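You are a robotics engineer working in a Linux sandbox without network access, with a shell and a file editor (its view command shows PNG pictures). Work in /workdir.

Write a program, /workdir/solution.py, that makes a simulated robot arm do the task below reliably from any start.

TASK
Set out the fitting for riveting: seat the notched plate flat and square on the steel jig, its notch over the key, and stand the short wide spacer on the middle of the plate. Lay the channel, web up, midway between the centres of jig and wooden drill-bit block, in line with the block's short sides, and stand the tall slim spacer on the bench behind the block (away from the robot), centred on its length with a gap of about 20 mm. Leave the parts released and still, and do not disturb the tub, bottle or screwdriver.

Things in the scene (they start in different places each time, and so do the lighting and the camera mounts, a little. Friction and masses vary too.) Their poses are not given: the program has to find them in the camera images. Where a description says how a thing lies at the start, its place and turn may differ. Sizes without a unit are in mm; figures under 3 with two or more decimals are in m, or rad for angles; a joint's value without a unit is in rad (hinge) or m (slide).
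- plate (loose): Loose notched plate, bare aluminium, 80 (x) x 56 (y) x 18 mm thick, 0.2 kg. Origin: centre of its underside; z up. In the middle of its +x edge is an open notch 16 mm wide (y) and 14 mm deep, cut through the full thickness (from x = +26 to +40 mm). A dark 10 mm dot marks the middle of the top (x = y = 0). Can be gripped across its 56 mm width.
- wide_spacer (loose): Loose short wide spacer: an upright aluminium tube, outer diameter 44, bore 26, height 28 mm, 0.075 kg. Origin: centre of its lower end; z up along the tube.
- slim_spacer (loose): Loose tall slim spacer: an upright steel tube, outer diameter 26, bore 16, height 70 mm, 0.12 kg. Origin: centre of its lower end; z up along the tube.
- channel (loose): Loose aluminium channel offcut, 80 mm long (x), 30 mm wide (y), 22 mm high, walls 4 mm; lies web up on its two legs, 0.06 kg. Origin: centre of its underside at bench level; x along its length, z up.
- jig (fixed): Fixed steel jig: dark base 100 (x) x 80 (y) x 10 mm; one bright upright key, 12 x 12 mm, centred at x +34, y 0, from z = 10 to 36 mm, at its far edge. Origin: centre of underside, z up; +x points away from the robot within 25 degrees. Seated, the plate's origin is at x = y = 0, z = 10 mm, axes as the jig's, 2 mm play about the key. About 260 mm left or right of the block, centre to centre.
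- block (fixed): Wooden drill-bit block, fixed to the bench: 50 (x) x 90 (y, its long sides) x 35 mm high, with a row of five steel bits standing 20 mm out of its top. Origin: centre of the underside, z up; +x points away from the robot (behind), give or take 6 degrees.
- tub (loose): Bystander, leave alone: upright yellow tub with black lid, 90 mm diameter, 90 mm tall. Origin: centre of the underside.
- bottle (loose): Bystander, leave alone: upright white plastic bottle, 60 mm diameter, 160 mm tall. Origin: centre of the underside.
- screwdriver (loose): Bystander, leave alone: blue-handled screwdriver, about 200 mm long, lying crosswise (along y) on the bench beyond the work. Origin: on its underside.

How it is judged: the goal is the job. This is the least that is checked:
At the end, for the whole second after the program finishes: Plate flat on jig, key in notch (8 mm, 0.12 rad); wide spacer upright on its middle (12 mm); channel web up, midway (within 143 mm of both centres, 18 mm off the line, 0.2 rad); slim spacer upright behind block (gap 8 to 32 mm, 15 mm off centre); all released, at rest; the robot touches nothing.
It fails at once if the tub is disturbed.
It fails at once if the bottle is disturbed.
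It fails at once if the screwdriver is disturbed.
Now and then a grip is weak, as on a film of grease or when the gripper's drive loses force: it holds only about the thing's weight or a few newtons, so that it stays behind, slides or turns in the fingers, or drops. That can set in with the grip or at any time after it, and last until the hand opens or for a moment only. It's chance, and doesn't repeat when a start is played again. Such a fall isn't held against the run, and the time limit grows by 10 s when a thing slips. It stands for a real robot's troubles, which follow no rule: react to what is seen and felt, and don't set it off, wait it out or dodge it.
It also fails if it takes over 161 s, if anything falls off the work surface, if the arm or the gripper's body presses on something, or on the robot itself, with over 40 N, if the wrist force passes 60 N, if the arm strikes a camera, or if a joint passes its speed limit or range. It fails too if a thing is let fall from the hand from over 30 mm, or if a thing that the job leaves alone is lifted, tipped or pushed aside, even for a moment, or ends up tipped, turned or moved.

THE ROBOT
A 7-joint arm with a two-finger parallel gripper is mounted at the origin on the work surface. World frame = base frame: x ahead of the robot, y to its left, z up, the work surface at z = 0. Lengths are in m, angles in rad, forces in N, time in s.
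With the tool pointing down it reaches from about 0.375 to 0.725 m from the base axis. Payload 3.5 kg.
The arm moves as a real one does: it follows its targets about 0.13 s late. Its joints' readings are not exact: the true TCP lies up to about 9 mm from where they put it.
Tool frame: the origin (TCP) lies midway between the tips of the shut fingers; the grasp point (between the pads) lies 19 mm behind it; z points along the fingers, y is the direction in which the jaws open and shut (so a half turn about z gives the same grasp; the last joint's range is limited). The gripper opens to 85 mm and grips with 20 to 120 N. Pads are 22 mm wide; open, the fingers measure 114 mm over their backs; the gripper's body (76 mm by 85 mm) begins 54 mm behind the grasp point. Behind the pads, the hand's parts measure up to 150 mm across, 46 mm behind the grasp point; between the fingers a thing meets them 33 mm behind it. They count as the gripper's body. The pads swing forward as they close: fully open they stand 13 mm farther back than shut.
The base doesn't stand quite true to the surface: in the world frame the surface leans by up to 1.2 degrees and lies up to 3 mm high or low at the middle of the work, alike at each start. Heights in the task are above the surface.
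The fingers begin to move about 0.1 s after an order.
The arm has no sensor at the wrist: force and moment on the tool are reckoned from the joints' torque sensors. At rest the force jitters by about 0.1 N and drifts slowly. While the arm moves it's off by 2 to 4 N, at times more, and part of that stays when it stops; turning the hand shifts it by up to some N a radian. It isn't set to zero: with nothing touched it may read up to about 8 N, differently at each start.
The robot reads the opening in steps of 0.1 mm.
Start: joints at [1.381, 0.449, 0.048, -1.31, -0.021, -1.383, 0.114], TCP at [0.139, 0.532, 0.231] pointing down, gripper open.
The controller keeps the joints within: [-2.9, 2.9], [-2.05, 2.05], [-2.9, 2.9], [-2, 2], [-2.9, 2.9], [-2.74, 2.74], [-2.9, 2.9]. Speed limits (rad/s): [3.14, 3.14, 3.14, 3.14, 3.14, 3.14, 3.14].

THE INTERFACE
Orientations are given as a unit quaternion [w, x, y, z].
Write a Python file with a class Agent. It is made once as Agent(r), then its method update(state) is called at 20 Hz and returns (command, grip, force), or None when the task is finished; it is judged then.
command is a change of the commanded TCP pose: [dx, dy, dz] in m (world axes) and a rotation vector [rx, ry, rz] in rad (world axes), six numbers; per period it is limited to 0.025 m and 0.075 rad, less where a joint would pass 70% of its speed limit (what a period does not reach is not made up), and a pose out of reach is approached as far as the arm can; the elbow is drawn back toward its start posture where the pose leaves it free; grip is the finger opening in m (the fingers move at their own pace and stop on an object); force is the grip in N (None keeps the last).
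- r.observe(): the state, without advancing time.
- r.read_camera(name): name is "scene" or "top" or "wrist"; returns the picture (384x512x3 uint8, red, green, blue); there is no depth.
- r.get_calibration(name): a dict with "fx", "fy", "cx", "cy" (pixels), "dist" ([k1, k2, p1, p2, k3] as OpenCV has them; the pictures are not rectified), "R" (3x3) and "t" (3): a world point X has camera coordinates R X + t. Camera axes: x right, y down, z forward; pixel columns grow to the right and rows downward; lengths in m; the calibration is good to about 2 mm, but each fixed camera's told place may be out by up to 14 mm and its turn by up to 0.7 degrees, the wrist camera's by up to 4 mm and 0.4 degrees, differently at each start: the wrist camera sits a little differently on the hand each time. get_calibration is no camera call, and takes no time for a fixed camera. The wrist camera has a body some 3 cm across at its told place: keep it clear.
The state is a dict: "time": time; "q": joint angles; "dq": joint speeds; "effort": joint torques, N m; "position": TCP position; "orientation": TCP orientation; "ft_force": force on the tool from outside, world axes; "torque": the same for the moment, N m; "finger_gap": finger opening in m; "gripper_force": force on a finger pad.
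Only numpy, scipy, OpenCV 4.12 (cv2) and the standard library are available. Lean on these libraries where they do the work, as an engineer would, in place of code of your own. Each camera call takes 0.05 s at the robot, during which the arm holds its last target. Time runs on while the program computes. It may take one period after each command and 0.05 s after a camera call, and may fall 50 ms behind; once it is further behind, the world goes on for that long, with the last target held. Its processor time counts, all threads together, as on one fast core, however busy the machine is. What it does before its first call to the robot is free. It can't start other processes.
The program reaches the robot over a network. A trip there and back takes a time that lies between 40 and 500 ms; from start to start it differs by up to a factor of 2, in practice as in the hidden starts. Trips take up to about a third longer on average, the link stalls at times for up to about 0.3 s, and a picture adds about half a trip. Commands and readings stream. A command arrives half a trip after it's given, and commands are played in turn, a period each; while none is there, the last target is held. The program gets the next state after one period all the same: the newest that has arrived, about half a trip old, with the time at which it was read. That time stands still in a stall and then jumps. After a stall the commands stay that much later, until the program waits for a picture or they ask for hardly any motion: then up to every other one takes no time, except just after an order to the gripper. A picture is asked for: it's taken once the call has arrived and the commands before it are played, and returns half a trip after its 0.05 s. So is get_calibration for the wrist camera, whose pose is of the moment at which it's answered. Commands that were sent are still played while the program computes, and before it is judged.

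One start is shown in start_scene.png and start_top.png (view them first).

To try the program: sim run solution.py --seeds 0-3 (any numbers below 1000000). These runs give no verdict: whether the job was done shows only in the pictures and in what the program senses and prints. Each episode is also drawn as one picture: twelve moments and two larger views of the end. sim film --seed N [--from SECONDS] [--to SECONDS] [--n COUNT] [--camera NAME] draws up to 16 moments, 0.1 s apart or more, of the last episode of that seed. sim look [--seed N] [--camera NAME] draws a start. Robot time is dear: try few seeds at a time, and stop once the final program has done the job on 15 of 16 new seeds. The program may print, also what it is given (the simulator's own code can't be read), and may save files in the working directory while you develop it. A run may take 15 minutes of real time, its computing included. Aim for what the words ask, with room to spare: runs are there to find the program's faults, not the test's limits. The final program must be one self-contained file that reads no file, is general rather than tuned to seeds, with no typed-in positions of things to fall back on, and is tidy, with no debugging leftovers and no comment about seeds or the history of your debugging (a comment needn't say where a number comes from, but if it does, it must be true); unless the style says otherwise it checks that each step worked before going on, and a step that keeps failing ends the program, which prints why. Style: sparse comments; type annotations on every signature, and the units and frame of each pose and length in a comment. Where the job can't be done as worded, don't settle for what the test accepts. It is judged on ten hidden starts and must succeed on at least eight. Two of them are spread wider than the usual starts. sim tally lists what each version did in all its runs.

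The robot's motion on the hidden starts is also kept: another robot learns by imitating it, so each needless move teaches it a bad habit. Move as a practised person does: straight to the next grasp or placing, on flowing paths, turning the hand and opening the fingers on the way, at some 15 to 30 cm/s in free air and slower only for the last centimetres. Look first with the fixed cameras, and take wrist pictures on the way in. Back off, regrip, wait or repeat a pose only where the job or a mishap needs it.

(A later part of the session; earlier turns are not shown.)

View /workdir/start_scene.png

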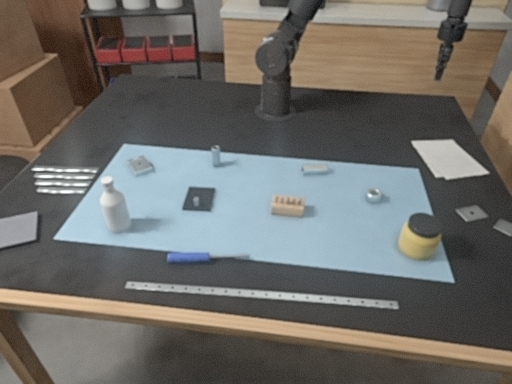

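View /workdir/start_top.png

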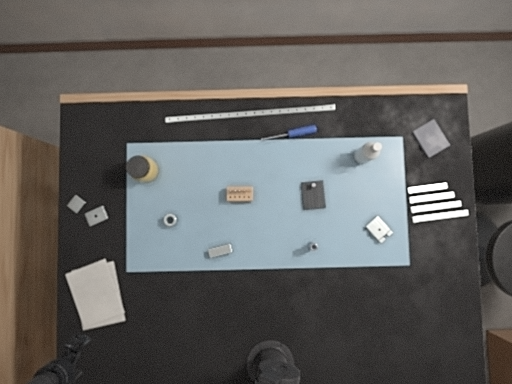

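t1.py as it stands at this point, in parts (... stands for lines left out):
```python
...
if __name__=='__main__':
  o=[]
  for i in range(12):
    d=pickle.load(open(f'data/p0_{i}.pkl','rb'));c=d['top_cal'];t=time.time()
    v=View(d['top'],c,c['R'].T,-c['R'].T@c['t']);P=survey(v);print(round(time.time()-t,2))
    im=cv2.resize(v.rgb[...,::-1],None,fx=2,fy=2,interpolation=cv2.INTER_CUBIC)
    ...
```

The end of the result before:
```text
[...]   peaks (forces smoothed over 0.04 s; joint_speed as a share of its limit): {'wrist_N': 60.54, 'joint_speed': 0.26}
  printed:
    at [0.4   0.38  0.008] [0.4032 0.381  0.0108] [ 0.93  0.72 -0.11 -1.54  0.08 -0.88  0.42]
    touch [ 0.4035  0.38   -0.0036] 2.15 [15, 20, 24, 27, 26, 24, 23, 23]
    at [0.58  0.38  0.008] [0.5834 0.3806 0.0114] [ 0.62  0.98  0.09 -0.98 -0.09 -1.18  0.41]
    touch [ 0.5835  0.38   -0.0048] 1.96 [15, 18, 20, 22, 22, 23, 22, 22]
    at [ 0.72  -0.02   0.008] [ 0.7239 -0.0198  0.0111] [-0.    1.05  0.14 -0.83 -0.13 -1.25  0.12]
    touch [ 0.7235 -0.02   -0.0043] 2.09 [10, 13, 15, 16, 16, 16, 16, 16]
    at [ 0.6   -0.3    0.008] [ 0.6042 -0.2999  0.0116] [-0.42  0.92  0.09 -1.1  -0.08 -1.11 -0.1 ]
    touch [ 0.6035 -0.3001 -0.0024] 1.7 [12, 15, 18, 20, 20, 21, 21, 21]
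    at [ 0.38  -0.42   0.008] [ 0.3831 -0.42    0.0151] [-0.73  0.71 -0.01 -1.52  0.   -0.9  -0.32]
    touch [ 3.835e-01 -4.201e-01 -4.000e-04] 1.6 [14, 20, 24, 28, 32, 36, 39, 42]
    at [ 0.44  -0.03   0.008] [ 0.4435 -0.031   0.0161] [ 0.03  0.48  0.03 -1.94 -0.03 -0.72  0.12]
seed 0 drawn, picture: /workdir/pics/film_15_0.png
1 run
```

```bash
cd /workdir; cat > solution.py <<'E'
"""Sets out plate, spacers and channel for riveting.

Lengths are in m, angles in rad, forces in N, times in s. A pose is [x, y, z, yaw, pitch, roll]
(intrinsic z-y-x angles), in the world frame unless a comment says otherwise. The hand frame has
its origin at the TCP, x toward the wrist camera, y along the jaws and z from the tips to the wrist.
"""
import itertools
from typing import Any, Generator, Iterable, NamedTuple, Optional, Sequence

import cv2
import numpy as np
from scipy.ndimage import map_coordinates
from scipy.optimize import least_squares
from scipy.spatial.transform import Rotation

Array = np.ndarray
State = dict[str, Any]
Order = tuple[Array, float, float]
Steps = Generator[Order, None, Any]

X, Y, Z, YAW, PITCH, ROLL = range(6)


class Mishap(Exception):
    """A step did not work; the message says why."""


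# ---------------------------------------------------------------- poses

def pose_of(x: float = 0.0, y: float = 0.0, z: float = 0.0, yaw: float = 0.0,
            pitch: float = 0.0, roll: float = 0.0) -> Array:
    return np.array([x, y, z, yaw, pitch, roll], float)


def wrap(angle: Any, period: float = 2 * np.pi) -> Any:
    return (angle + period / 2) % period - period / 2


def rotation(pose: Array) -> Rotation:
    return Rotation.from_euler("ZYX", pose[..., 3:])


def transform(pose: Array, points: Array) -> Array:
    """Points (n, 3) of the pose's own frame in its parent frame; m poses give (m, n, 3)."""
    return points @ np.swapaxes(rotation(pose).as_matrix(), -1, -2) + pose[..., None, :3]


def compose(outer: Array, inner: Array) -> Array:
    """The pose `inner`, given in the frame of `outer`, in the frame that `outer` is given in."""
    turn = rotation(outer)
    angles = (turn * rotation(inner)).as_euler("ZYX")
    angles[0] = outer[YAW] + wrap(angles[0] - outer[YAW])
    return np.r_[outer[:3] + turn.apply(inner[:3]), angles]


def invert(pose: Array) -> Array:
    back = rotation(pose).inv()
    return np.r_[-back.apply(pose[:3]), back.as_euler("ZYX")]


def turned(pose: Array, yaws: Iterable[float]) -> list[Array]:
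    return [pose + pose_of(yaw=yaw) for yaw in yaws]


def apart(a: Array, b: Array) -> float:
    """Horizontal distance, m."""
    return float(np.hypot(a[X] - b[X], a[Y] - b[Y]))


# ---------------------------------------------------------------- things

class Contour(NamedTuple):
    """An outline in a thing's own frame, m. The picture feature's value falls along the normals."""
    feature: str
    points: Array
    normals: Array
    walled: bool = False  # the walls below look like the face, so their foot is the outline


class Shape(NamedTuple):
    size: tuple[float, float, float]  # m, along own x, y, z; the origin is the middle of the underside
    symmetry: float  # rad of yaw after which it looks the same; 0 if round
    contours: tuple[Contour, ...] = ()
    tips: float = 0.0  # m, height of the fingertips above the underside in a grasp
    boxes: tuple[tuple[float, float, float, float], ...] = ()  # m, own frame: centre x and size, if not one box

    def hull(self) -> Array:
        """Points round the underside and the top, own frame, m."""
        x, y, z = self.size
        rim = rectangle("", x / 2, y / 2, 0, step=0.014) if self.symmetry else circle("", x / 2, 0, 10)
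        rim = np.r_[rim.points, list(itertools.product((-x / 2, x / 2), (-y / 2, y / 2), [0]))] \
            if self.symmetry else rim.points
        return np.r_[rim, rim + [0, 0, z]]

    def yaws(self, step: float = 0.2) -> Array:
        return np.linspace(0, self.symmetry, max(1, round(self.symmetry / step)), endpoint=False)


def polygon(feature: str, corners: Sequence[tuple[float, float]], z: float, walled: bool = False,
            step: float = 0.003) -> Contour:
    """Corners run anticlockwise round a face with a high feature value; m, own frame."""
    points, normals = [], []
    for a, b in zip(np.array(corners), np.roll(corners, -1, axis=0)):
        length = np.linalg.norm(b - a)
        count = max(2, round(length / step))
        for u in (np.arange(count) + 0.75) / (count + 0.5):
            points.append([*(a + u * (b - a)), z])
            normals.append([(b - a)[1] / length, (a - b)[0] / length, 0.0])
    return Contour(feature, np.array(points), np.array(normals), walled)


def rectangle(feature: str, x: float, y: float, z: float, centre: float = 0.0,
              walled: bool = False, step: float = 0.003) -> Contour:
    """Half sizes x and y, at height z and at `centre` along x; m, own frame."""
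    corners = [(centre - x, -y), (centre + x, -y), (centre + x, y), (centre - x, y)]
    return polygon(feature, corners, z, walled, step)


def circle(feature: str, radius: float, z: float, count: int = 32) -> Contour:
    """Radius and height in m, own frame."""
    angle = np.linspace(0, 2 * np.pi, count, endpoint=False)
    normals = np.c_[np.cos(angle), np.sin(angle), np.zeros(count)]
    return Contour(feature, normals * radius + [0, 0, z], normals)


def bevelled(contour: Contour, inset: float) -> Contour:
    """The outline as it shows when a bevel moves it `inset` (m) against its normals."""
    return contour._replace(points=contour.points - inset * contour.normals)


def tube(diameter: float, bore: float, height: float, tips: float) -> Shape:
    rings = bevelled(circle("metal", diameter / 2, height), 0.0007), circle("dark", bore / 2, height)
    return Shape((diameter, diameter, height), 0.0, rings, tips)


PLATE, WIDE, CHANNEL, SLIM = PARTS = ("plate", "wide spacer", "channel", "slim spacer")
PLATE_CORNERS = [(-0.040, -0.028), (0.040, -0.028), (0.040, -0.008), (0.026, -0.008),
                 (0.026, 0.008), (0.040, 0.008), (0.040, 0.028), (-0.040, 0.028)]
SHAPES = {
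    PLATE: Shape((0.080, 0.056, 0.018), 2 * np.pi,
                 (bevelled(polygon("metal", PLATE_CORNERS, 0.018), 0.0004), circle("dark", 0.005, 0.018, 16)), 0.0055),
    WIDE: tube(0.044, 0.026, 0.028, 0.007),
    CHANNEL: Shape((0.080, 0.030, 0.022), np.pi, (rectangle("metal", 0.040, 0.015, 0.022),), 0.006),
    SLIM: tube(0.026, 0.016, 0.070, 0.038),
    "jig": Shape((0.100, 0.080, 0.036), 2 * np.pi,
                 (rectangle("dark", 0.050, 0.040, 0.010, walled=True, step=0.004),
                  rectangle("bright", 0.006, 0.006, 0.036, centre=0.034, step=0.0015)),
                 boxes=((0.0, 0.100, 0.080, 0.010), (0.034, 0.012, 0.012, 0.036))),
    "block": Shape((0.050, 0.090, 0.055), np.pi,
                   (bevelled(rectangle("wood", 0.025, 0.045, 0.035, walled=True), 0.0008),)),
    "tub": Shape((0.100, 0.100, 0.095), 0.0),  # tub and bottle include a margin
    "bottle": Shape((0.070, 0.070, 0.165), 0.0),
    "screwdriver": Shape((0.200, 0.025, 0.025), 2 * np.pi,
                         (rectangle("blue", 0.050, 0.0125, 0.0125, centre=-0.050, step=0.004),
                          rectangle("metal", 0.047, 0.0025, 0.0125, centre=0.053, step=0.004)),
                         boxes=((-0.050, 0.100, 0.025, 0.025), (0.050, 0.100, 0.007, 0.016))),
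}
JIG_TOP = 0.010  # m above the surface
SLIM_SPOT = 0.025 + 0.020 + 0.013  # m, along the block's x: half the block, the gap, the spacer's radius


# ---------------------------------------------------------------- vision

EDGE_FLOOR = {"metal": 1.0, "wood": 2.5, "blue": 2.5, "dark": 3.0, "bright": 3.0}  # levels per pixel


class View:
    """One rectified picture with its camera; `hidden` marks the pixels that are to be ignored."""

    def __init__(self, picture: Array, lens: State, turn: Array, centre: Array) -> None:
        """turn: the camera's axes in the world frame; centre: its place, world frame, m."""
        matrix = np.array([[lens["fx"], 0, lens["cx"]], [0, lens["fy"], lens["cy"]], [0, 0, 1]])
        self.rgb = cv2.undistort(picture, matrix, np.asarray(lens["dist"], float))
        self.centre, self.projection = centre, matrix @ turn.T
        red, green, blue = cv2.split(self.rgb.astype(np.float32))
        self.mat = (blue > 1.06 * red) & (green > 1.04 * red) & (blue > 70)
        tint = float(np.median(red[self.mat][::7] / blue[self.mat][::7])) if self.mat.any() else 1.0
        grey = (red + green + blue) / 3
        # "metal" is zero on the mat, in its shadows and on walls that mirror it.
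        self.features = {"metal": red - tint * blue, "wood": np.maximum(red - blue, 0),
                         "blue": blue - green, "bright": grey, "dark": -grey}
        self.hidden = np.zeros(grey.shape, np.uint8)

    def project(self, points: Array) -> Array:
        """World points, m, to pixels."""
        h = (points - self.centre) @ self.projection.T
        return h[..., :2] / np.maximum(h[..., 2:], 1e-3)

    def lift(self, pixels: Array, z: float) -> Array:
        """Pixels to world points at height z, m."""
        rays = np.c_[pixels, np.ones(len(pixels))] @ np.linalg.inv(self.projection).T
        return self.centre + rays * (z - self.centre[Z]) / rays[:, 2:]

    def hide(self, points: Array, margin: int = 3) -> None:
        """Ignores the hull of these world points, m, and `margin` pixels round it."""
        hull = cv2.convexHull(self.project(points).round().astype(np.int32))
        cv2.fillConvexPoly(self.hidden, hull, 1)
        cv2.polylines(self.hidden, [hull], True, 1, 2 * margin + 1)

    def outline(self, contour: Contour, pose: Array) -> tuple[Array, Array, Array]:
        """The contour's points (own frame, m), their pixels and their normals in the picture."""
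        points = contour.points.copy()
        if contour.walled:
            eye = rotation(pose).inv().apply(self.centre - pose[:3])
            points[np.sum((eye - points) * contour.normals, axis=1) > 0, Z] = 0.0
        along = contour.normals[:, [1, 0, 2]] * [1e-4, -1e-4, 0]
        pixels, ahead = np.split(self.project(transform(pose, np.r_[points, points + along])), 2)
        normals = (ahead - pixels)[:, ::-1] * [1, -1]
        return points, pixels, normals / (np.linalg.norm(normals, axis=1, keepdims=True) + 1e-12)

    def edge_field(self, feature: str, shrink: float) -> Array:
        """The feature's gradient, its length saturating at 1, in the picture scaled by `shrink`."""
        image, hidden = (cv2.resize(a, None, fx=shrink, fy=shrink, interpolation=cv2.INTER_AREA)
                         for a in (self.features[feature], self.hidden))
        image = cv2.GaussianBlur(image, (0, 0), 0.7)
        dx, dy = (cv2.Sobel(image, cv2.CV_32F, i, 1 - i, scale=1 / 8) for i in (1, 0))
        weight = (hidden == 0) / (cv2.magnitude(dx, dy) + np.float32(1.5 * EDGE_FLOOR[feature]))
        return cv2.merge([dx * weight, dy * weight])

    def search(self, shape: Shape, guesses: Sequence[Array], reach: float) -> tuple[Array, float]:
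        """Slides each guessed pose up to `reach` (m) sideways; returns the best and its score, 0 to 1."""
        face = np.array([0, 0, shape.contours[0].points[0, Z]])
        first = guesses[0][:3] + face
        scale = float(np.linalg.norm(self.project(first + [0, 1e-3, 0]) - self.project(first))) / 1e-3
        shrink = min(1.0, 650 / scale)  # matching runs at 1.5 mm a pixel or coarser
        slide = int(reach * scale * shrink) + 1
        half = int(np.linalg.norm(shape.size) * 0.62 * scale * shrink) + 2
        fields = {c.feature: cv2.copyMakeBorder(self.edge_field(c.feature, shrink), *[half] * 4, cv2.BORDER_CONSTANT)
                  for c in shape.contours}
        x, y, width, height = (np.array(cv2.boundingRect(1 - self.hidden)) * shrink).astype(int)
        best, best_score = guesses[0], 0.0
        for guess in guesses:
            top = transform(guess, face[None])[0]
            anchor = (self.project(top) + 0.5) * shrink - 0.5
            middle = anchor.round().astype(int)
            low, high = np.maximum(middle - slide, [x, y]), np.minimum(middle + slide + 1, [x + width, y + height])
            if np.any(high <= low):
                continue
            score = np.zeros((high - low)[::-1], np.float32)
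            for contour in shape.contours:
                _, pixels, normals = self.outline(contour, guess)
                cells = ((pixels + 0.5) * shrink - 0.5 - middle + half).round().astype(int).clip(0, 2 * half)
                template = np.zeros((2 * half + 1, 2 * half + 1, 2), np.float32)
                np.add.at(template, (cells[:, 1], cells[:, 0]), -normals)
                window = fields[contour.feature][low[1]:high[1] + 2 * half, low[0]:high[0] + 2 * half]
                score += cv2.matchTemplate(window, template, cv2.TM_CCORR)
            _, peak, _, at = cv2.minMaxLoc(score / sum(len(c.points) for c in shape.contours))
            if peak > best_score:
                found = self.lift((anchor - middle + low + at + 0.5)[None] / shrink - 0.5, top[Z])[0]
                best, best_score = guess + pose_of(*(found - top)), peak
        return best, best_score

    def edges(self, contour: Contour, pose: Array, span: float) -> tuple[Array, Array, Array, int]:
        """Seeks the edge up to `span` pixels either side of each contour point. Returns the points
        that found one (own frame, m), the edge pixels, the normals and how many points were in view."""
        points, pixels, normals = self.outline(contour, pose)
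        seen = map_coordinates(self.hidden, pixels.T[::-1], order=0, cval=1) == 0
        offsets = np.arange(-span - 1.5, span + 1.75, 0.5)
        track = pixels[:, None] + offsets[:, None] * normals[:, None]
        side = normals[:, None, ::-1] * [1, -1]
        profile = np.mean([map_coordinates(self.features[contour.feature], (track + s * side).T[::-1],
                                           order=1, mode="nearest").T for s in (-1, 0, 1)], axis=0)
        fall, offsets = (profile[:, :-4] - profile[:, 4:]) / 2, offsets[2:-2]
        peak = 1 + np.argmax((fall * np.exp(-0.3 * (offsets / span) ** 2))[:, 1:-1], axis=1)
        before, top, after = (fall[np.arange(len(peak)), peak + i] for i in (-1, 0, 1))
        bend = np.minimum(before - 2 * top + after, -1e-6)
        where = offsets[peak] + 0.25 * np.clip((before - after) / bend, -2, 2)
        good = seen & (top > EDGE_FLOOR[contour.feature])
        return points[good], (pixels + where[:, None] * normals)[good], normals[good], int(seen.sum())

    def fit(self, shape: Shape, start: Array, spread: Array) -> tuple[Array, float]:
        """Fits the pose to the edges, with `spread` (m, rad; 0 holds) as the prior's deviations.
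        Returns it and the share of the outline in view that lies on an edge."""
        free = (spread > 0) & [True, True, True, bool(shape.symmetry), True, True]

        def posed(step: Array) -> Array:
            pose = start.copy()
            pose[free] += step * spread[free]
            return pose

        def misses(step: Array) -> Array:
            return np.sum((self.project(transform(posed(step), points)) - targets) * normals, axis=1)

        step, in_view = np.zeros(free.sum()), 0
        for span in (4.0, 2.5):
            found = [self.edges(contour, posed(step), span) for contour in shape.contours]
            points, targets, normals = (np.concatenate([f[i] for f in found]) for i in range(3))
            in_view = sum(f[3] for f in found)
            if len(points) < 12:
                return start, 0.0
            step = least_squares(lambda s: np.r_[misses(s), 0.7 * s], step, loss="cauchy",
                                 f_scale=span / 3, xtol=1e-2, max_nfev=8).x
        least = 0.35 * sum(len(c.points) for c in shape.contours)
        return posed(step), float(np.sum(np.abs(misses(step)) < 1.3) / max(in_view, least))


def largest_blob(mask: Array, what: str) -> Array:
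    """The pixels (n, 2) of the mask's largest patch."""
    solid = cv2.morphologyEx(mask.astype(np.uint8), cv2.MORPH_OPEN, np.ones((3, 3), np.uint8))
    count, labels, stats, _ = cv2.connectedComponentsWithStats(solid)
    if count < 2:
        raise Mishap(f"the top camera does not show the {what}")
    return np.argwhere(labels == 1 + np.argmax(stats[1:, cv2.CC_STAT_AREA]))[:, ::-1]


def standing_foot(view: View, pixels: Array, radius: float) -> Array:
    """Pose of an upright cylinder (radius in m) from its patch, whose end nearest the camera is its foot."""
    outward = view.lift(pixels, 0.0)[:, :2] - view.centre[:2]
    distance = np.linalg.norm(outward, axis=1)
    nearest = distance.min() - 0.002
    direction = outward[distance < nearest + radius].mean(axis=0)
    return pose_of(*view.centre[:2] + direction / np.linalg.norm(direction) * (nearest + radius))


def survey(view: View) -> dict[str, Array]:
    """Poses of all things as the top camera has them, with the surface taken as z = 0."""
    poses: dict[str, Array] = {}

    def note(name: str, pose: Array) -> None:
        poses[name] = pose
        view.hide(transform(pose, SHAPES[name].hull()))

    def find(name: str, guesses: Sequence[Array], reach: float) -> None:
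        pose, _ = view.search(SHAPES[name], guesses, reach)
        ways = (0, np.pi) if name == PLATE else (0,)
        pose, score = view.search(SHAPES[name], turned(pose, np.add.outer(ways, (-0.1, 0, 0.1)).ravel()), 0.008)
        if score < 0.25:
            raise Mishap(f"the top camera does not show the {name}")
        note(name, view.fit(SHAPES[name], pose, pose_of(0.01, 0.01, 0, 0.2))[0])

    mat = cv2.convexHull(largest_blob(view.mat, "mat").astype(np.int32))
    centre = pose_of(*view.lift(np.array([cv2.minAreaRect(mat)[0]]), 0.0)[0])
    on_mat = cv2.fillConvexPoly(np.zeros_like(view.hidden), mat, 1)
    near = cv2.dilate(on_mat, np.ones((61, 61), np.uint8)) > 0
    hue, saturation, value = cv2.split(cv2.cvtColor(view.rgb, cv2.COLOR_RGB2HSV))

    handle = view.lift(largest_blob(near & (view.features["blue"] > 35), "screwdriver"), 0.0125)
    dx, dy, x, y = cv2.fitLine(np.float32(handle[:, :2]), cv2.DIST_L2, 0, 0.01, 0.01).ravel()
    ways = turned(pose_of(x, y, 0, np.arctan2(dy, dx)), np.add.outer((0, np.pi), np.linspace(-0.1, 0.1, 5)).ravel())
    find("screwdriver", [compose(way, pose_of(0.050)) for way in ways], 0.012)
    yellow = near & (hue > 20) & (hue < 50) & (saturation > 50) & (value > 70)
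    note("tub", standing_foot(view, largest_blob(yellow, "tub"), 0.045))

    view.hidden[cv2.dilate(on_mat, np.ones((9, 9), np.uint8)) == 0] = 1
    find("block", turned(centre, (-0.12, 0.12)), 0.6)
    find("jig", turned(centre, np.linspace(-0.55, 0.55, 6)), 0.6)
    for name in (PLATE, CHANNEL):
        find(name, turned(centre, SHAPES[CHANNEL].yaws()), 0.6)
    find(WIDE, [centre], 0.6)
    raised = cv2.morphologyEx(cv2.blur(view.features["metal"], (3, 3)), cv2.MORPH_TOPHAT, np.ones((31, 31), np.uint8))
    white = (view.hidden == 0) & (raised > 9) & (value > 110)
    note("bottle", standing_foot(view, largest_blob(white, "bottle"), 0.030))
    find(SLIM, [centre], 0.6)
    return poses


# ---------------------------------------------------------------- the bench as known so far

def trend(samples: list[tuple[float, ...]], at: Array) -> float:
    """Value at the world place `at` of a gently sloping plane through (x, y, value, deviation), all m."""
    if not samples:
        return 0.0
    x, y, value, deviation = np.array(samples).T
    rows = np.c_[np.ones(len(x)), x - x.mean(), y - y.mean()] / deviation[:, None]
    prior = np.diag([1 / 0.03, 1 / 0.008, 1 / 0.008])
    plane = np.linalg.lstsq(np.r_[rows, prior], np.r_[value / deviation, 0, 0, 0], rcond=None)[0]
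    return float(plane @ [1, at[X] - x.mean(), at[Y] - y.mean()])


class Bench:
    """Where things are by the arm's own readings. Each close look also corrects the top camera's map."""

    def __init__(self, rough: dict[str, Array]) -> None:
        self.rough = rough
        self.known: dict[str, Array] = {}
        self.shapes = dict(SHAPES)
        self.samples: tuple[list[tuple[float, ...]], ...] = ([], [], [])  # map error in x, in y; surface height

    def surface(self, at: Array) -> float:
        return trend(self.samples[Z], at)

    def corrected(self, rough: Array) -> Array:
        return rough + pose_of(*(trend(samples, rough) for samples in self.samples))

    def pose(self, name: str) -> Array:
        return self.known[name].copy() if name in self.known else self.corrected(self.rough[name])

    def add_level(self, at: Array, deviation: float) -> None:
        self.samples[Z].append((*at[:3], deviation))

    def record(self, name: str, pose: Array) -> None:
        if name not in self.known:
            for axis in (X, Y):
                self.samples[axis].append((*pose[:2], pose[axis] - self.rough[name][axis], 0.0025))
        self.known[name] = pose

    def solids(self, *without: str) -> Array:
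        """One row per upright prism: world x, y, yaw, half length, half width, corner radius, top z."""
        rows = []
        for name in self.rough.keys() - set(without):
            pose, shape = self.pose(name), self.shapes[name]
            for centre, length, width, height in shape.boxes or ((0.0, *shape.size),):
                rows.append([pose[X] + centre * np.cos(pose[YAW]), pose[Y] + centre * np.sin(pose[YAW]), pose[YAW],
                             length / 2, width / 2, 0.0 if shape.symmetry else width / 2, pose[Z] + height])
        return np.array(rows)

    def target(self, name: str) -> Array:
        """The pose at which a part is wanted."""
        jig, block = self.pose("jig"), self.pose("block")
        if name == PLATE:
            return compose(jig, pose_of(-0.0003, 0, JIG_TOP))
        if name == WIDE:
            return self.pose(PLATE) + pose_of(z=SHAPES[PLATE].size[Z])
        if name == CHANNEL:
            spot = pose_of(*(jig[:2] + block[:2]) / 2, 0, block[YAW])
        else:
            # The spacer gives way by a few millimetres where the screwdriver lies close.
            shifts = np.array(list(itertools.product(np.arange(-9, 1), np.arange(-10, 11), [0]))) * 1e-3
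            places = transform(block, shifts + [SLIM_SPOT, 0, 0.005])
            others = self.rough.keys() - {"screwdriver"}
            room = distances(places, self.solids(*others)).min(axis=-1) - SHAPES[SLIM].size[X] / 2
            cost = np.sum(shifts ** 2, axis=1) + 8 * np.maximum(0.007 - room, 0) ** 2
            spot = pose_of(*places[np.argmin(cost), :2], 0, block[YAW])
        return spot + pose_of(z=self.surface(spot))


def distances(points: Array, solids: Array) -> Array:
    """Signed distances (..., k), m, from world points (..., 3) to k prisms."""
    x, y, yaw, length, width, radius, top = solids.T.astype(np.float32)
    points = points.astype(np.float32)
    dx, dy = points[..., :1] - x, points[..., 1:2] - y
    along = np.abs(dx * np.cos(yaw) + dy * np.sin(yaw)) - length + radius
    across = np.abs(dy * np.cos(yaw) - dx * np.sin(yaw)) - width + radius
    outside = np.sqrt(np.maximum(along, 0) ** 2 + np.maximum(across, 0) ** 2)
    return np.maximum(outside + np.minimum(np.maximum(along, across), 0) - radius, points[..., 2:] - top)


# ---------------------------------------------------------------- the arm's geometry and paths

PERIOD = 0.05
SPEED, LIFT_SPEED, TURN_SPEED = 0.28, 0.18, 1.35  # m/s, m/s, rad/s
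CLEARANCE = 0.015  # m
SHOULDER_HEIGHT, WRIST_LENGTH, SIDE_OFFSET = 0.248, 0.321, 0.054  # m, fitted to joint and TCP readings
STRETCH = (0.437, 0.770)  # m, usable distance from shoulder to wrist
TOOL_FLIP = Rotation.from_euler("x", np.pi)  # between hand frame and tool frame


def overreach(poses: Array) -> Array:
    """How far, m, hand poses put the wrist outside the arm's comfortable range."""
    wrist = transform(poses, np.array([[0, 0, WRIST_LENGTH]]))[..., 0, :] - [0, 0, SHOULDER_HEIGHT]
    stretch = np.sqrt(np.sum(wrist ** 2, axis=-1) - SIDE_OFFSET ** 2)
    return np.maximum(0, np.maximum(STRETCH[0] - stretch, stretch - STRETCH[1]))


def unwound(pose: Array) -> Array:
    """The same hand pose with its yaw on the branch that the last joint can follow."""
    neutral = np.arctan2(pose[Y], pose[X]) + 0.05
    return pose + pose_of(yaw=neutral + wrap(pose[YAW] - neutral) - pose[YAW])


def swing(opening: float) -> float:
    """How far, m, the fingertips stand behind the TCP at this opening, m."""
    return 0.013 * (opening / 0.085) ** 2


def finger_points(opening: float, side: int) -> tuple[Array, Array]:
    """Points round one finger's pad and round its links; hand frame, m."""
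    inner, tip, knuckle = opening / 2, swing(opening), 0.063 + 0.14 * opening
    back = inner + 0.0145
    pad = itertools.product((-0.011, 0, 0.011), (side * inner, side * back), (tip, tip + 0.025))
    links = [(x, side * (back + u * (knuckle - back)), tip + 0.025 + u * (0.032 - tip))
             for x in (-0.016, 0.016) for u in (0.0, 0.33, 0.67, 1.0)]
    links += [(x, side * y, 0.085) for x in (-0.016, 0.016) for y in (0.02, knuckle)]
    return np.array(list(pad)), np.array(links)


PALM = np.array(list(itertools.product((-0.038, -0.013, 0.013, 0.038), np.linspace(-0.042, 0.042, 5), [0.073])))
CAMERA_BODY = np.array(list(itertools.product((0.050, 0.092), (-0.005, 0.037), [0.122])))  # both: hand frame, m


def hand_points(opening: float) -> Array:
    """Points on the hand's underside; hand frame, m."""
    return np.concatenate([*finger_points(opening, -1), *finger_points(opening, 1), PALM, CAMERA_BODY])


def ramp(duration: float, ease: float = 0.4) -> Array:
    """Progress from 0 to 1 per period: `duration` s at full speed, with smooth ends of `ease` s."""
    speed = np.convolve(np.ones(max(1, int(np.ceil(duration / PERIOD)))), np.hanning(round(ease / PERIOD) + 2)[1:-1])
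    return np.cumsum(speed) / speed.sum()


def arch(start: Array, goal: Array, cruise: float, bulge: float, upright: tuple[float, float],
         sink_speed: float) -> Array:
    """Hand poses, one per period, that rise to world height `cruise`, cross and sink, all blended.
    The path bows `bulge` to the side and is vertical for the two lengths `upright` at its ends; m."""
    change, rise, sink = goal - start, cruise - start[Z], cruise - goal[Z]
    length = np.hypot(apart(start, goal), 2.3 * bulge)
    across = ramp(max(length / SPEED, np.linalg.norm(change[3:]) / TURN_SPEED), 0.5 if length > 0.03 else 0.3)
    up, down = ramp(rise / LIFT_SPEED), ramp(sink / sink_speed)
    if upright[1] == 0:
        down = ramp(max(sink / sink_speed, 0.6 * len(across) * PERIOD - 0.4))
    leave = max(0, int(np.sum(up * rise < min(upright[0], rise) - 1e-4)) - 1)
    lead = int(np.sum((1 - down) * sink >= min(upright[1], sink) - 1e-4))
    descend = max(leave + len(across) - lead - 1, len(up) - 4 if rise > 1e-4 else 0, 0)
    ticks = np.arange(max(leave + len(across), descend + len(down) if sink > 1e-4 else len(up)))
    u, risen, sunk = (np.interp(ticks - delay, np.arange(len(r)), r, left=0)
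                      for r, delay in ((across, leave), (up, 0), (down, descend)))
    path = start + u[:, None] * change
    path[:, :2] += np.outer(4 * u * (1 - u) * bulge, [-change[Y], change[X]]) / max(apart(start, goal), 1e-6)
    path[:, Z] = start[Z] + risen * rise - sunk * sink
    return path


def route(start: Array, goal: Array, body: Array, solids: Array, rise: float = 0.0, straight: float = 0.0,
          sink_speed: float = LIFT_SPEED) -> Array:
    """The quickest arch on which `body` (points, hand frame) keeps clear of the solids. It rises
    at least `rise` and ends with `straight` of vertical descent; m, m/s."""
    ends = np.array([start, goal])
    end_room = distances(transform(ends, body), solids).min(axis=1) - 0.002
    end_reach = overreach(ends).max() + 0.003
    lowest = max(start[Z] + rise, goal[Z] + straight)
    bulges = (0.0, 0.04, -0.04, 0.09, -0.09, 0.15, -0.15) if apart(start, goal) > 0.15 else (0.0,)
    options = itertools.product((0.0, 0.015, 0.03, 0.05, 0.08, 0.12, 0.17), bulges, (0.0, 0.025, 0.06), (0.0, 0.03, 0.07))
    best, least = ends, np.inf
    for extra, bulge, early, late in sorted(options, key=lambda o: 2 * o[0] + abs(o[1]) + 0.7 * (o[2] + o[3])):
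        path = arch(start, goal, lowest + extra, bulge, (min(rise, 0.006) + early, straight + late), sink_speed)
        probe = path[::2]
        fault = 10 * max(0.0, overreach(probe).max() - end_reach)
        if fault >= least:
            continue
        away = np.linalg.norm(probe[:, None, :2] - ends[:, :2], axis=-1)
        wanted = np.minimum((end_room + 0.2 * away[..., None]).min(axis=1), CLEARANCE)
        fault += max(0.0, (wanted - distances(transform(probe, body), solids).min(axis=1)).max())
        if fault < least:
            best, least = path, fault
        if least == 0:
            break
    return best


# ---------------------------------------------------------------- the arm

GRIP_FORCE = 25.0  # low enough for a jammed part to slide before the wrist is overloaded
TOUCH_FORCE = 5.5
CREEP_SPEED, CREEP_LEAD = 0.012, 0.0024  # m/s; m that the target may run ahead, which bounds the force


class Arm:
    """Streams hand poses and keeps track of the pose that has been commanded."""

    def __init__(self, robot: Any) -> None:
        self.robot = robot
        self.lens = robot.get_calibration("wrist")
        self.state: State = robot.observe()
        self.goal = pose_of()
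        self.goal = unwound(self.measured())
        self.stride = pose_of()
        self.opening = 0.085
        self.held_gap: Optional[float] = None
        back = rotation(self.goal).inv()
        self.camera_turn = back.as_matrix() @ self.lens["R"].T  # hand frame
        self.camera_place = back.apply(-self.lens["R"].T @ self.lens["t"] - self.goal[:3])  # hand frame, m

    def measured(self) -> Array:
        angles = (Rotation.from_quat(self.state["orientation"], scalar_first=True) * TOOL_FLIP).as_euler("ZYX")
        angles[0] = self.goal[YAW] + wrap(angles[0] - self.goal[YAW])
        return np.r_[self.state["position"], angles]

    def support(self) -> float:
        """Upward force on the tool, N, with the sensor's unknown offset."""
        return float(self.state["ft_force"][Z])

    def send(self, pose: Array) -> Steps:
        command = np.r_[pose[:3] - self.goal[:3], (rotation(pose) * rotation(self.goal).inv()).as_rotvec()]
        self.stride, self.goal = pose - self.goal, pose.copy()
        yield command, self.opening, GRIP_FORCE

    def step(self, pose: Array) -> Steps:
        """One period, with a watch on the part in the hand."""
        yield from self.send(pose)
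        if self.held_gap is not None and self.state["finger_gap"] < self.held_gap - 0.006:
            self.held_gap = None
            where = self.measured()
            for share in (0.85, 0.75, 0.65, 0.5, 0.3):
                yield from self.send(self.goal + share * self.stride)
            raise Dropped(where)

    def follow(self, path: Array, opening: Optional[float] = None) -> Steps:
        """Plays a path; the fingers go to `opening` (m) once the hand is well under way."""
        for tick, pose in enumerate(path):
            if opening is not None and tick >= len(path) // 3:
                self.opening = opening
            yield from self.step(pose)

    def descend(self, path: Array, depth: float) -> Steps:
        """Plays a path that ends just above a support, then creeps down by at most `depth` (m).
        Returns whether contact was felt; the arm is then relaxed."""
        forces = [self.support()]
        for pose in path:
            yield from self.step(pose)
            if self.support() - np.median(forces) > 2 * TOUCH_FORCE:
                break
            forces.append(self.support())
        free, floor = np.median(forces[-12:]), path[-1][Z] - depth
        deadline = self.state["time"] + 2 + depth / 0.003
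        while self.support() - free < TOUCH_FORCE:
            height = self.measured()[Z]
            if height < floor or self.state["time"] > deadline:
                return False
            sink = np.clip(self.goal[Z] - height + CREEP_LEAD, 0, CREEP_SPEED * PERIOD)
            yield from self.step(self.goal - pose_of(z=sink))
        yield from self.step(self.goal + pose_of(z=np.clip(self.measured()[Z] - self.goal[Z] + 0.0003, 0, 0.02)))
        return True

    def close(self, width: float) -> Steps:
        """Grips a part `width` (m) wide."""
        self.opening, gaps = 0.0, []
        deadline = self.state["time"] + 2.5
        while self.state["time"] < deadline and self.state["finger_gap"] > width - 0.006:
            yield from self.send(self.goal)
            gap = self.state["finger_gap"]
            if gap < width + 0.004 and self.state["gripper_force"] > 0.6 * GRIP_FORCE:
                break
            gaps.append((self.state["time"], gap))
            if gap < width + 0.004 and any(t < gaps[-1][0] - 0.2 and g - gap < 0.0003 for t, g in gaps):
                break
        if abs(self.state["finger_gap"] - width) > 0.005:
            raise Mishap(f"the fingers closed to {self.state['finger_gap'] * 1000:.0f} mm")
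        self.held_gap = self.state["finger_gap"]

    def release(self, opening: float) -> Steps:
        """Opens to `opening` (m) and returns once the fingers are seen to be on their way."""
        loose = min(self.state["finger_gap"] + 0.002, opening - 0.002)
        self.held_gap, self.opening = None, opening
        deadline = self.state["time"] + 2
        while self.state["finger_gap"] < loose and self.state["time"] < deadline:
            yield from self.send(self.goal)

    def still(self, joint_speed: float) -> bool:
        return bool(np.abs(self.state["dq"]).max() < joint_speed)

    def look(self) -> Steps:
        """Takes a wrist picture as the arm comes to rest; returns its View with the fingers hidden."""
        patience = self.state["time"] + 1.2
        for _ in range(3):
            while self.state["time"] < patience and not (
                    self.still(0.08) and np.linalg.norm((self.measured() - self.goal)[:3]) < 0.008):
                yield from self.step(self.goal)
            picture = self.robot.read_camera("wrist")
            self.state = self.robot.observe()
            if self.still(0.025):
                break
            yield from self.step(self.goal)
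        self.goal = self.measured()
        view = View(picture, self.lens, rotation(self.goal).as_matrix() @ self.camera_turn,
                    transform(self.goal, self.camera_place[None])[0])
        gap = self.state["finger_gap"]
        for points in (*finger_points(gap, -1), *finger_points(gap, 1)):
            view.hide(transform(self.goal, points), 2)
        view.hidden[-55:] = 1
        return view


class Dropped(Mishap):
    def __init__(self, where: Array) -> None:
        """where: the hand's pose when the loss was felt."""
        super().__init__("it slipped out of the fingers")
        self.where = where


# ---------------------------------------------------------------- the job

LOOK_HEIGHT = 0.060  # m from a part's top up to the TCP
CREEP_MARGIN = 0.0035  # m above the expected contact at which creeping begins
MAX_FAILURES = 4
# Part's pose in the frame of its target while the picture before placing is taken, m.
PREVIEW = {PLATE: pose_of(-0.035, 0, 0.042), WIDE: pose_of(-0.030, 0, 0.035),
           CHANNEL: pose_of(-0.020, 0, 0.050), SLIM: pose_of(-0.065, 0, 0.072)}
LANDMARKS = {PLATE: ("jig",), WIDE: (PLATE,), CHANNEL: ("jig", "block"), SLIM: ("block", "screwdriver")}


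class Grasp(NamedTuple):
    hold: Array  # the part's pose in the hand frame once gripped
    yaw: float  # of the hand, relative to the part, when picking
    roll: float  # of the hand when picking; the jaws take it out again
    place_yaw: float  # of the part, relative to its target, when placing
    opening: float  # m
    room: float  # m, least clearance of the hand at either end


def hand_for(part: Array, hold: Array) -> Array:
    """The hand pose that puts a part, held at `hold` (hand frame), at the pose `part`."""
    return unwound(compose(part, invert(hold)))


def picking_pose(part: Array, shape: Shape, grasp: Grasp) -> Array:
    level = pose_of(*part[:3], part[YAW] + grasp.yaw)
    return hand_for(level, grasp.hold) + pose_of(z=abs(grasp.roll) * shape.size[Y] / 2, roll=grasp.roll)


def upright_hold(shape: Shape, pitch: float) -> Array:
    """The part's pose in the hand frame when the hand grips it leaning by `pitch`."""
    lean = 0.011 * abs(np.sin(pitch))
    return invert(pose_of(-0.008 * np.sin(pitch), 0, shape.tips - swing(shape.size[Y]) + lean, 0, pitch))


class Agent:
    def __init__(self, r: Any) -> None:
        cv2.setNumThreads(1)
        self.robot = r
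        self.arm = Arm(r)
        self.bench = Bench({})
        self.script = self.run()

    def update(self, state: State) -> Optional[Order]:
        if state["time"] >= self.arm.state["time"]:
            self.arm.state = state
        return next(self.script, None)

    def report(self, text: str) -> None:
        print(f"{self.arm.state['time']:6.1f} s  {text}")

    def top_view(self) -> View:
        lens = self.robot.get_calibration("top")
        return View(self.robot.read_camera("top"), lens, lens["R"].T, -lens["R"].T @ lens["t"])

    def run(self) -> Steps:
        try:
            self.bench = Bench(survey(self.top_view()))
            todo, failures = set(PARTS), dict.fromkeys(PARTS, 0)
            while todo:
                name, grasp = self.choose(todo)
                try:
                    yield from self.transfer(name, grasp)
                    todo.remove(name)
                except Mishap as mishap:
                    self.report(f"{name}: {mishap}")
                    failures[name] += 1
                    if failures[name] > MAX_FAILURES:
                        raise Mishap(f"the {name} failed {failures[name]} times") from mishap
                    raise
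            self.report("all four parts are in place")
        except Mishap as mishap:
            self.report(f"giving up: {mishap}")
        yield from self.withdraw()

    # -- deciding

    def choose(self, todo: set[str]) -> tuple[str, Grasp]:
        """The first part of the shortest tour that leaves the hand room, and its grasp."""
        places = {name: (self.bench.pose(name), self.bench.target(PLATE if name == WIDE else name)) for name in todo}

        def length(order: Sequence[str]) -> float:
            stops = [self.arm.goal] + [place for name in order for place in places[name]]
            return sum(itertools.starmap(apart, zip(stops, stops[1:])))

        tours = sorted(itertools.permutations(sorted(todo)), key=length)
        firsts = [tour[0] for tour in tours if PLATE not in tour or WIDE not in tour[:tour.index(PLATE)]]
        if not self.bench.samples[Z]:  # a part with straight edges shows the surface's height best
            firsts.sort(key=lambda name: not SHAPES[name].symmetry)
        options = []
        for name in dict.fromkeys(firsts):
            options.append((name, self.plan_grasp(name)))
            if options[-1][1].room > 0.008:
                return options[-1]
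        return max(options, key=lambda option: option[1].room)

    def plan_grasp(self, name: str) -> Grasp:
        """Weighs room, reach, lean and turning over the ways to pick a part and to put it down."""
        shape, part, target = SHAPES[name], self.bench.pose(name), self.bench.target(name)
        solids = self.bench.solids(name)
        support = self.bench.solids(name, *{PLATE: ("jig",), WIDE: ("jig", PLATE), SLIM: ("screwdriver",)}.get(name, ()))
        if shape.symmetry:
            yaws, place_yaws = np.arange(0, 6.2, shape.symmetry), np.zeros(1)
        else:
            yaws = np.linspace(-np.pi, np.pi, 24, endpoint=False)
            place_yaws = np.linspace(-1, 1, 9) * (0.4 if name == SLIM else 0.8)
        best, least = None, np.inf
        for pitch, roll, slack in sorted(itertools.product((0, -0.07, 0.07, -0.14, 0.14, -0.22, 0.22), (0, 0.07, -0.07),
                                                           (0.026, 0.014)), key=self.awkwardness):
            base = self.awkwardness((pitch, roll, slack))
            if base >= least:
                break
            grasp = Grasp(upright_hold(shape, pitch), 0.0, roll, 0.0, min(shape.size[Y] + slack, 0.085), 0.0)
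            picks = np.array([unwound(p) for p in turned(picking_pose(part, shape, grasp), yaws)])
            puts = np.array([unwound(p) for p in turned(hand_for(target, grasp.hold), place_yaws)])
            hand = hand_points(grasp.opening)
            pick_room = distances(transform(picks, hand), solids).min(axis=(1, 2))
            put_room = distances(transform(puts, np.r_[hand, transform(grasp.hold, shape.hull())]), support).min(axis=(1, 2))
            pick_cost, put_cost = (150 * np.maximum(0.014 - room, 0) + 300 * overreach(poses) + 300 * overreach(poses + high)
                                   for room, poses, high in ((pick_room, picks, pose_of(z=0.07)), (put_room, puts, pose_of(z=0.04))))
            pick_cost += 0.3 * np.abs(picks[:, YAW] - self.arm.goal[YAW])
            cost = base + pick_cost[:, None] + put_cost + 0.1 * np.abs(place_yaws) \
                + 0.3 * np.abs(picks[:, None, YAW] - puts[:, YAW])
            i, j = np.unravel_index(np.argmin(cost), cost.shape)
            if cost[i, j] < least:
                least = cost[i, j]
                best = grasp._replace(yaw=yaws[i], place_yaw=place_yaws[j], room=min(pick_room[i], put_room[j]))
        return best

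    @staticmethod
    def awkwardness(option: tuple[float, float, float]) -> float:
        pitch, roll, slack = option
        return 5 * abs(pitch) + 20 * abs(roll) + 40 * (0.026 - slack)

    # -- seeing

    def sight(self, view: View, name: str, reach: float, quality: float) -> bool:
        """Measures a thing within `reach` (m) of where it is expected; True if it was seen well."""
        shape, guess = self.bench.shapes[name], self.bench.pose(name)
        yaws = (0.0, -0.05, 0.05) if shape.symmetry else (0.0,)
        pose, _ = view.search(shape, turned(guess, yaws), reach)
        if shape.symmetry and name not in self.bench.known and name != "screwdriver":
            free, share = view.fit(shape, pose, pose_of(0.005, 0.005, 0.008, 0.1))
            if share > 0.75:
                self.bench.add_level(free, 0.003 if name == "block" else 0.0015)
                pose = free + pose_of(z=self.bench.surface(free) - free[Z])
        pose, share = view.fit(shape, pose, pose_of(0.005, 0.005, 0, 0.1))
        if share >= quality:
            self.bench.record(name, pose)
        return share >= quality

    def check_hold(self, view: View, name: str, hold: Array) -> Array:
        """The part's pose in the hand frame as the picture shows it."""
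        shape, hand = SHAPES[name], self.arm.goal
        expected = compose(hand, hold)
        near, _ = view.search(shape, [expected], 0.008)
        pose, share = view.fit(shape, near, pose_of(0.004, 0.004, 0, 0.02))
        if share < 0.5:
            raise Mishap("it has moved in the fingers")
        return compose(invert(hand), pose)

    # -- acting

    def travel(self, goal: Array, body: Array, without: Sequence[str] = (), opening: Optional[float] = None,
               rise: float = 0.0) -> Steps:
        yield from self.arm.follow(route(self.arm.goal, goal, body, self.bench.solids(*without), rise), opening)

    def transfer(self, name: str, grasp: Grasp) -> Steps:
        yield from self.pick(name, grasp)
        yield from self.place(name, grasp)

    def pick(self, name: str, grasp: Grasp) -> Steps:
        arm, shape = self.arm, self.bench.shapes[name]
        above = shape.size[Z] - shape.tips + LOOK_HEIGHT
        hover = picking_pose(self.bench.pose(name), shape, grasp) + pose_of(z=above)
        yield from self.travel(hover, hand_points(arm.opening), opening=grasp.opening)
        view = yield from arm.look()
        if not self.sight(view, name, 0.02 if self.bench.known else 0.04, 0.55):
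            raise Mishap("the wrist camera does not show it where it was expected")
        goal = picking_pose(self.bench.pose(name), shape, grasp)
        goal[YAW] = arm.goal[YAW] + wrap(goal[YAW] - arm.goal[YAW])
        path = route(arm.goal, goal, hand_points(grasp.opening), self.bench.solids(),
                     straight=shape.size[Z] - shape.tips + 0.008, sink_speed=0.15)
        yield from arm.follow(path)
        yield from arm.close(shape.size[Y])

    def place(self, name: str, grasp: Grasp) -> Steps:
        arm, shape, hold = self.arm, SHAPES[name], grasp.hold
        turn = pose_of(yaw=grasp.place_yaw)
        body = np.r_[hand_points(shape.size[Y]), transform(hold, shape.hull())]
        preview = hand_for(compose(self.bench.target(name), PREVIEW[name]) + turn, hold)
        yield from self.travel(preview, body, without=[name], rise=0.03)
        view = yield from arm.look()
        hold = self.check_hold(view, name, hold)
        view.hide(transform(compose(arm.goal, hold), shape.hull()), 4)
        for landmark in LANDMARKS[name]:
            if not self.sight(view, landmark, 0.015, 0.6):
                self.report(f"{landmark} not seen")
        target = self.bench.target(name) + turn
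        goal = hand_for(target, hold)
        path = route(arm.goal, goal + pose_of(z=CREEP_MARGIN), body, self.bench.solids(name),
                     straight=0.028 if name in (PLATE, SLIM) else 0.012, sink_speed=0.10)
        touched = yield from arm.descend(path, CREEP_MARGIN + 0.012)
        early = arm.measured()[Z] - goal[Z]
        self.report(f"{name} touched {touched} {early * 1000:.1f}")
        yield from arm.release(min(shape.size[Y] + 0.020, 0.085))
        self.bench.known[name] = target + pose_of(z=early)
        view = yield from arm.look()
        seen = self.sight(view, name, 0.01, 0.4)
        self.report(f"{name} placed {seen} {((self.bench.pose(name) - target) * 1000).round(1)}")

    def withdraw(self) -> Steps:
        arm = self.arm
        yield from arm.follow(arch(arm.goal, arm.goal + pose_of(z=0.06), arm.goal[Z] + 0.06, 0.0, (0.0, 0.0), LIFT_SPEED))
E
cat > mkdev.py <<'E'
import sys
s=open('solution.py').read()
s+='''

import pickle as _pk, os as _os, time as _tm
_Base=Agent
_REC=dict(pics=[],log=[],fits=[])
class _R:
    def __init__(s,r): s.r=r
    def observe(s): return s.r.observe()
    def get_calibration(s,n):
        c=s.r.get_calibration(n);_REC[n+'_cal']=c;return c
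    def read_camera(s,n):
        t=s.r.observe()['time'];im=s.r.read_camera(n);_REC['pics'].append(dict(cam=n,im=im,t0=t,st=s.r.observe()));return im
_fit=View.fit
def _f(self,shape,start,spread):
    p,q=_fit(self,shape,start,spread)
    _REC['fits'].append(dict(pic=len(_REC['pics'])-1,shape=tuple(shape.size),start=start.copy(),spread=spread,pose=p.copy(),q=q,hidden=np.packbits(self.hidden),centre=self.centre,proj=self.projection,
        px=np.concatenate([self.outline(c,p)[1] for c in shape.contours])))
    return p,q
View.fit=_f
class Agent(_Base):
    def __init__(s,r):
        s.fn='data/run_%d.pkl'%(_tm.time()*1000%1e10);s.n=0;s.np=0
        super().__init__(_R(r));print(s.fn)
    def update(s,st):
        t=_tm.process_time();o=super().update(st)
        if o is not None: o=s.fault(o)
        _REC['log'].append((st,s.arm.goal.copy(),s.arm.opening,_tm.process_time()-t))
        s.n+=1
        if o is None or (_SAFE and s.n%40==0): _pk.dump(_REC,open(s.fn,'wb'))
        return o
    def fault(s,o): return o
_SAFE=%s
'''.replace('_SAFE=%s','_SAFE='+str('safe' in sys.argv))
for a in sys.argv[1:]:
    if a.endswith('.py'): s+=open(a).read()
open('dev.py','w').write(s)
E
cat > t1.py <<'E'
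import pickle,time,glob,sys
from solution import *
cv2.setNumThreads(1)
np.set_printoptions(precision=4,suppress=True,linewidth=170)
def draw(v,name,pose,im,S=1):
    sh=SHAPES[name]
    if sh.contours:
        for c in sh.contours:
            for p in v.outline(c,pose)[1]: cv2.circle(im,tuple(((p+.5)*S).astype(int)),0 if S<3 else 1,(0,0,255),-1)
    else:
        for h in np.split(sh.hull(),2): cv2.polylines(im,[((v.project(transform(pose,h))+.5)*S).astype(np.int32)],True,(0,255,0))
if __name__=='__main__':
  o=[]
  for i in range(12):
    d=pickle.load(open(f'data/p0_{i}.pkl','rb'));c=d['top_cal'];t=time.time()
    v=View(d['top'],c,c['R'].T,-c['R'].T@c['t']);P=survey(v);B=Bench(P);print(round(time.time()-t,2),compose(invert(P['block']),B.target(SLIM))[:2],compose(invert(P['screwdriver']),compose(P['block'],pose_of(.058)))[:2])
    im=cv2.resize(v.rgb[...,::-1],None,fx=2,fy=2,interpolation=cv2.INTER_CUBIC)
    for n,p in P.items(): draw(v,n,p,im,2)
    o.append(im[210:570,190:850])
  cv2.imwrite('m.png',np.vstack([np.hstack(o[i:i+3]) for i in range(0,12,3)]))
E
python3 t1.py
```

View /workdir/m.png

```text
0.56 [ 0.053 -0.002] [0.1019 0.0172]
0.56 [0.058 0.   ] [-0.1005  0.172 ]
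0.53 [0.053 0.   ] [-0.0017  0.0266]
0.64 [0.058 0.   ] [-0.0437  0.1146]
0.54 [ 0.051 -0.001] [0.0742 0.0152]
0.54 [0.058 0.   ] [-0.0678  0.0989]
0.54 [0.058 0.   ] [0.1261 0.0704]
0.65 [0.058 0.   ] [-0.0325  0.2125]
0.5 [0.058 0.   ] [0.2301 0.0902]
0.53 [ 0.058 -0.   ] [-0.0663  0.0471]
0.51 [ 0.058 -0.   ] [0.1489 0.0322]
0.54 [0.058 0.   ] [0.1894 0.0501]
```

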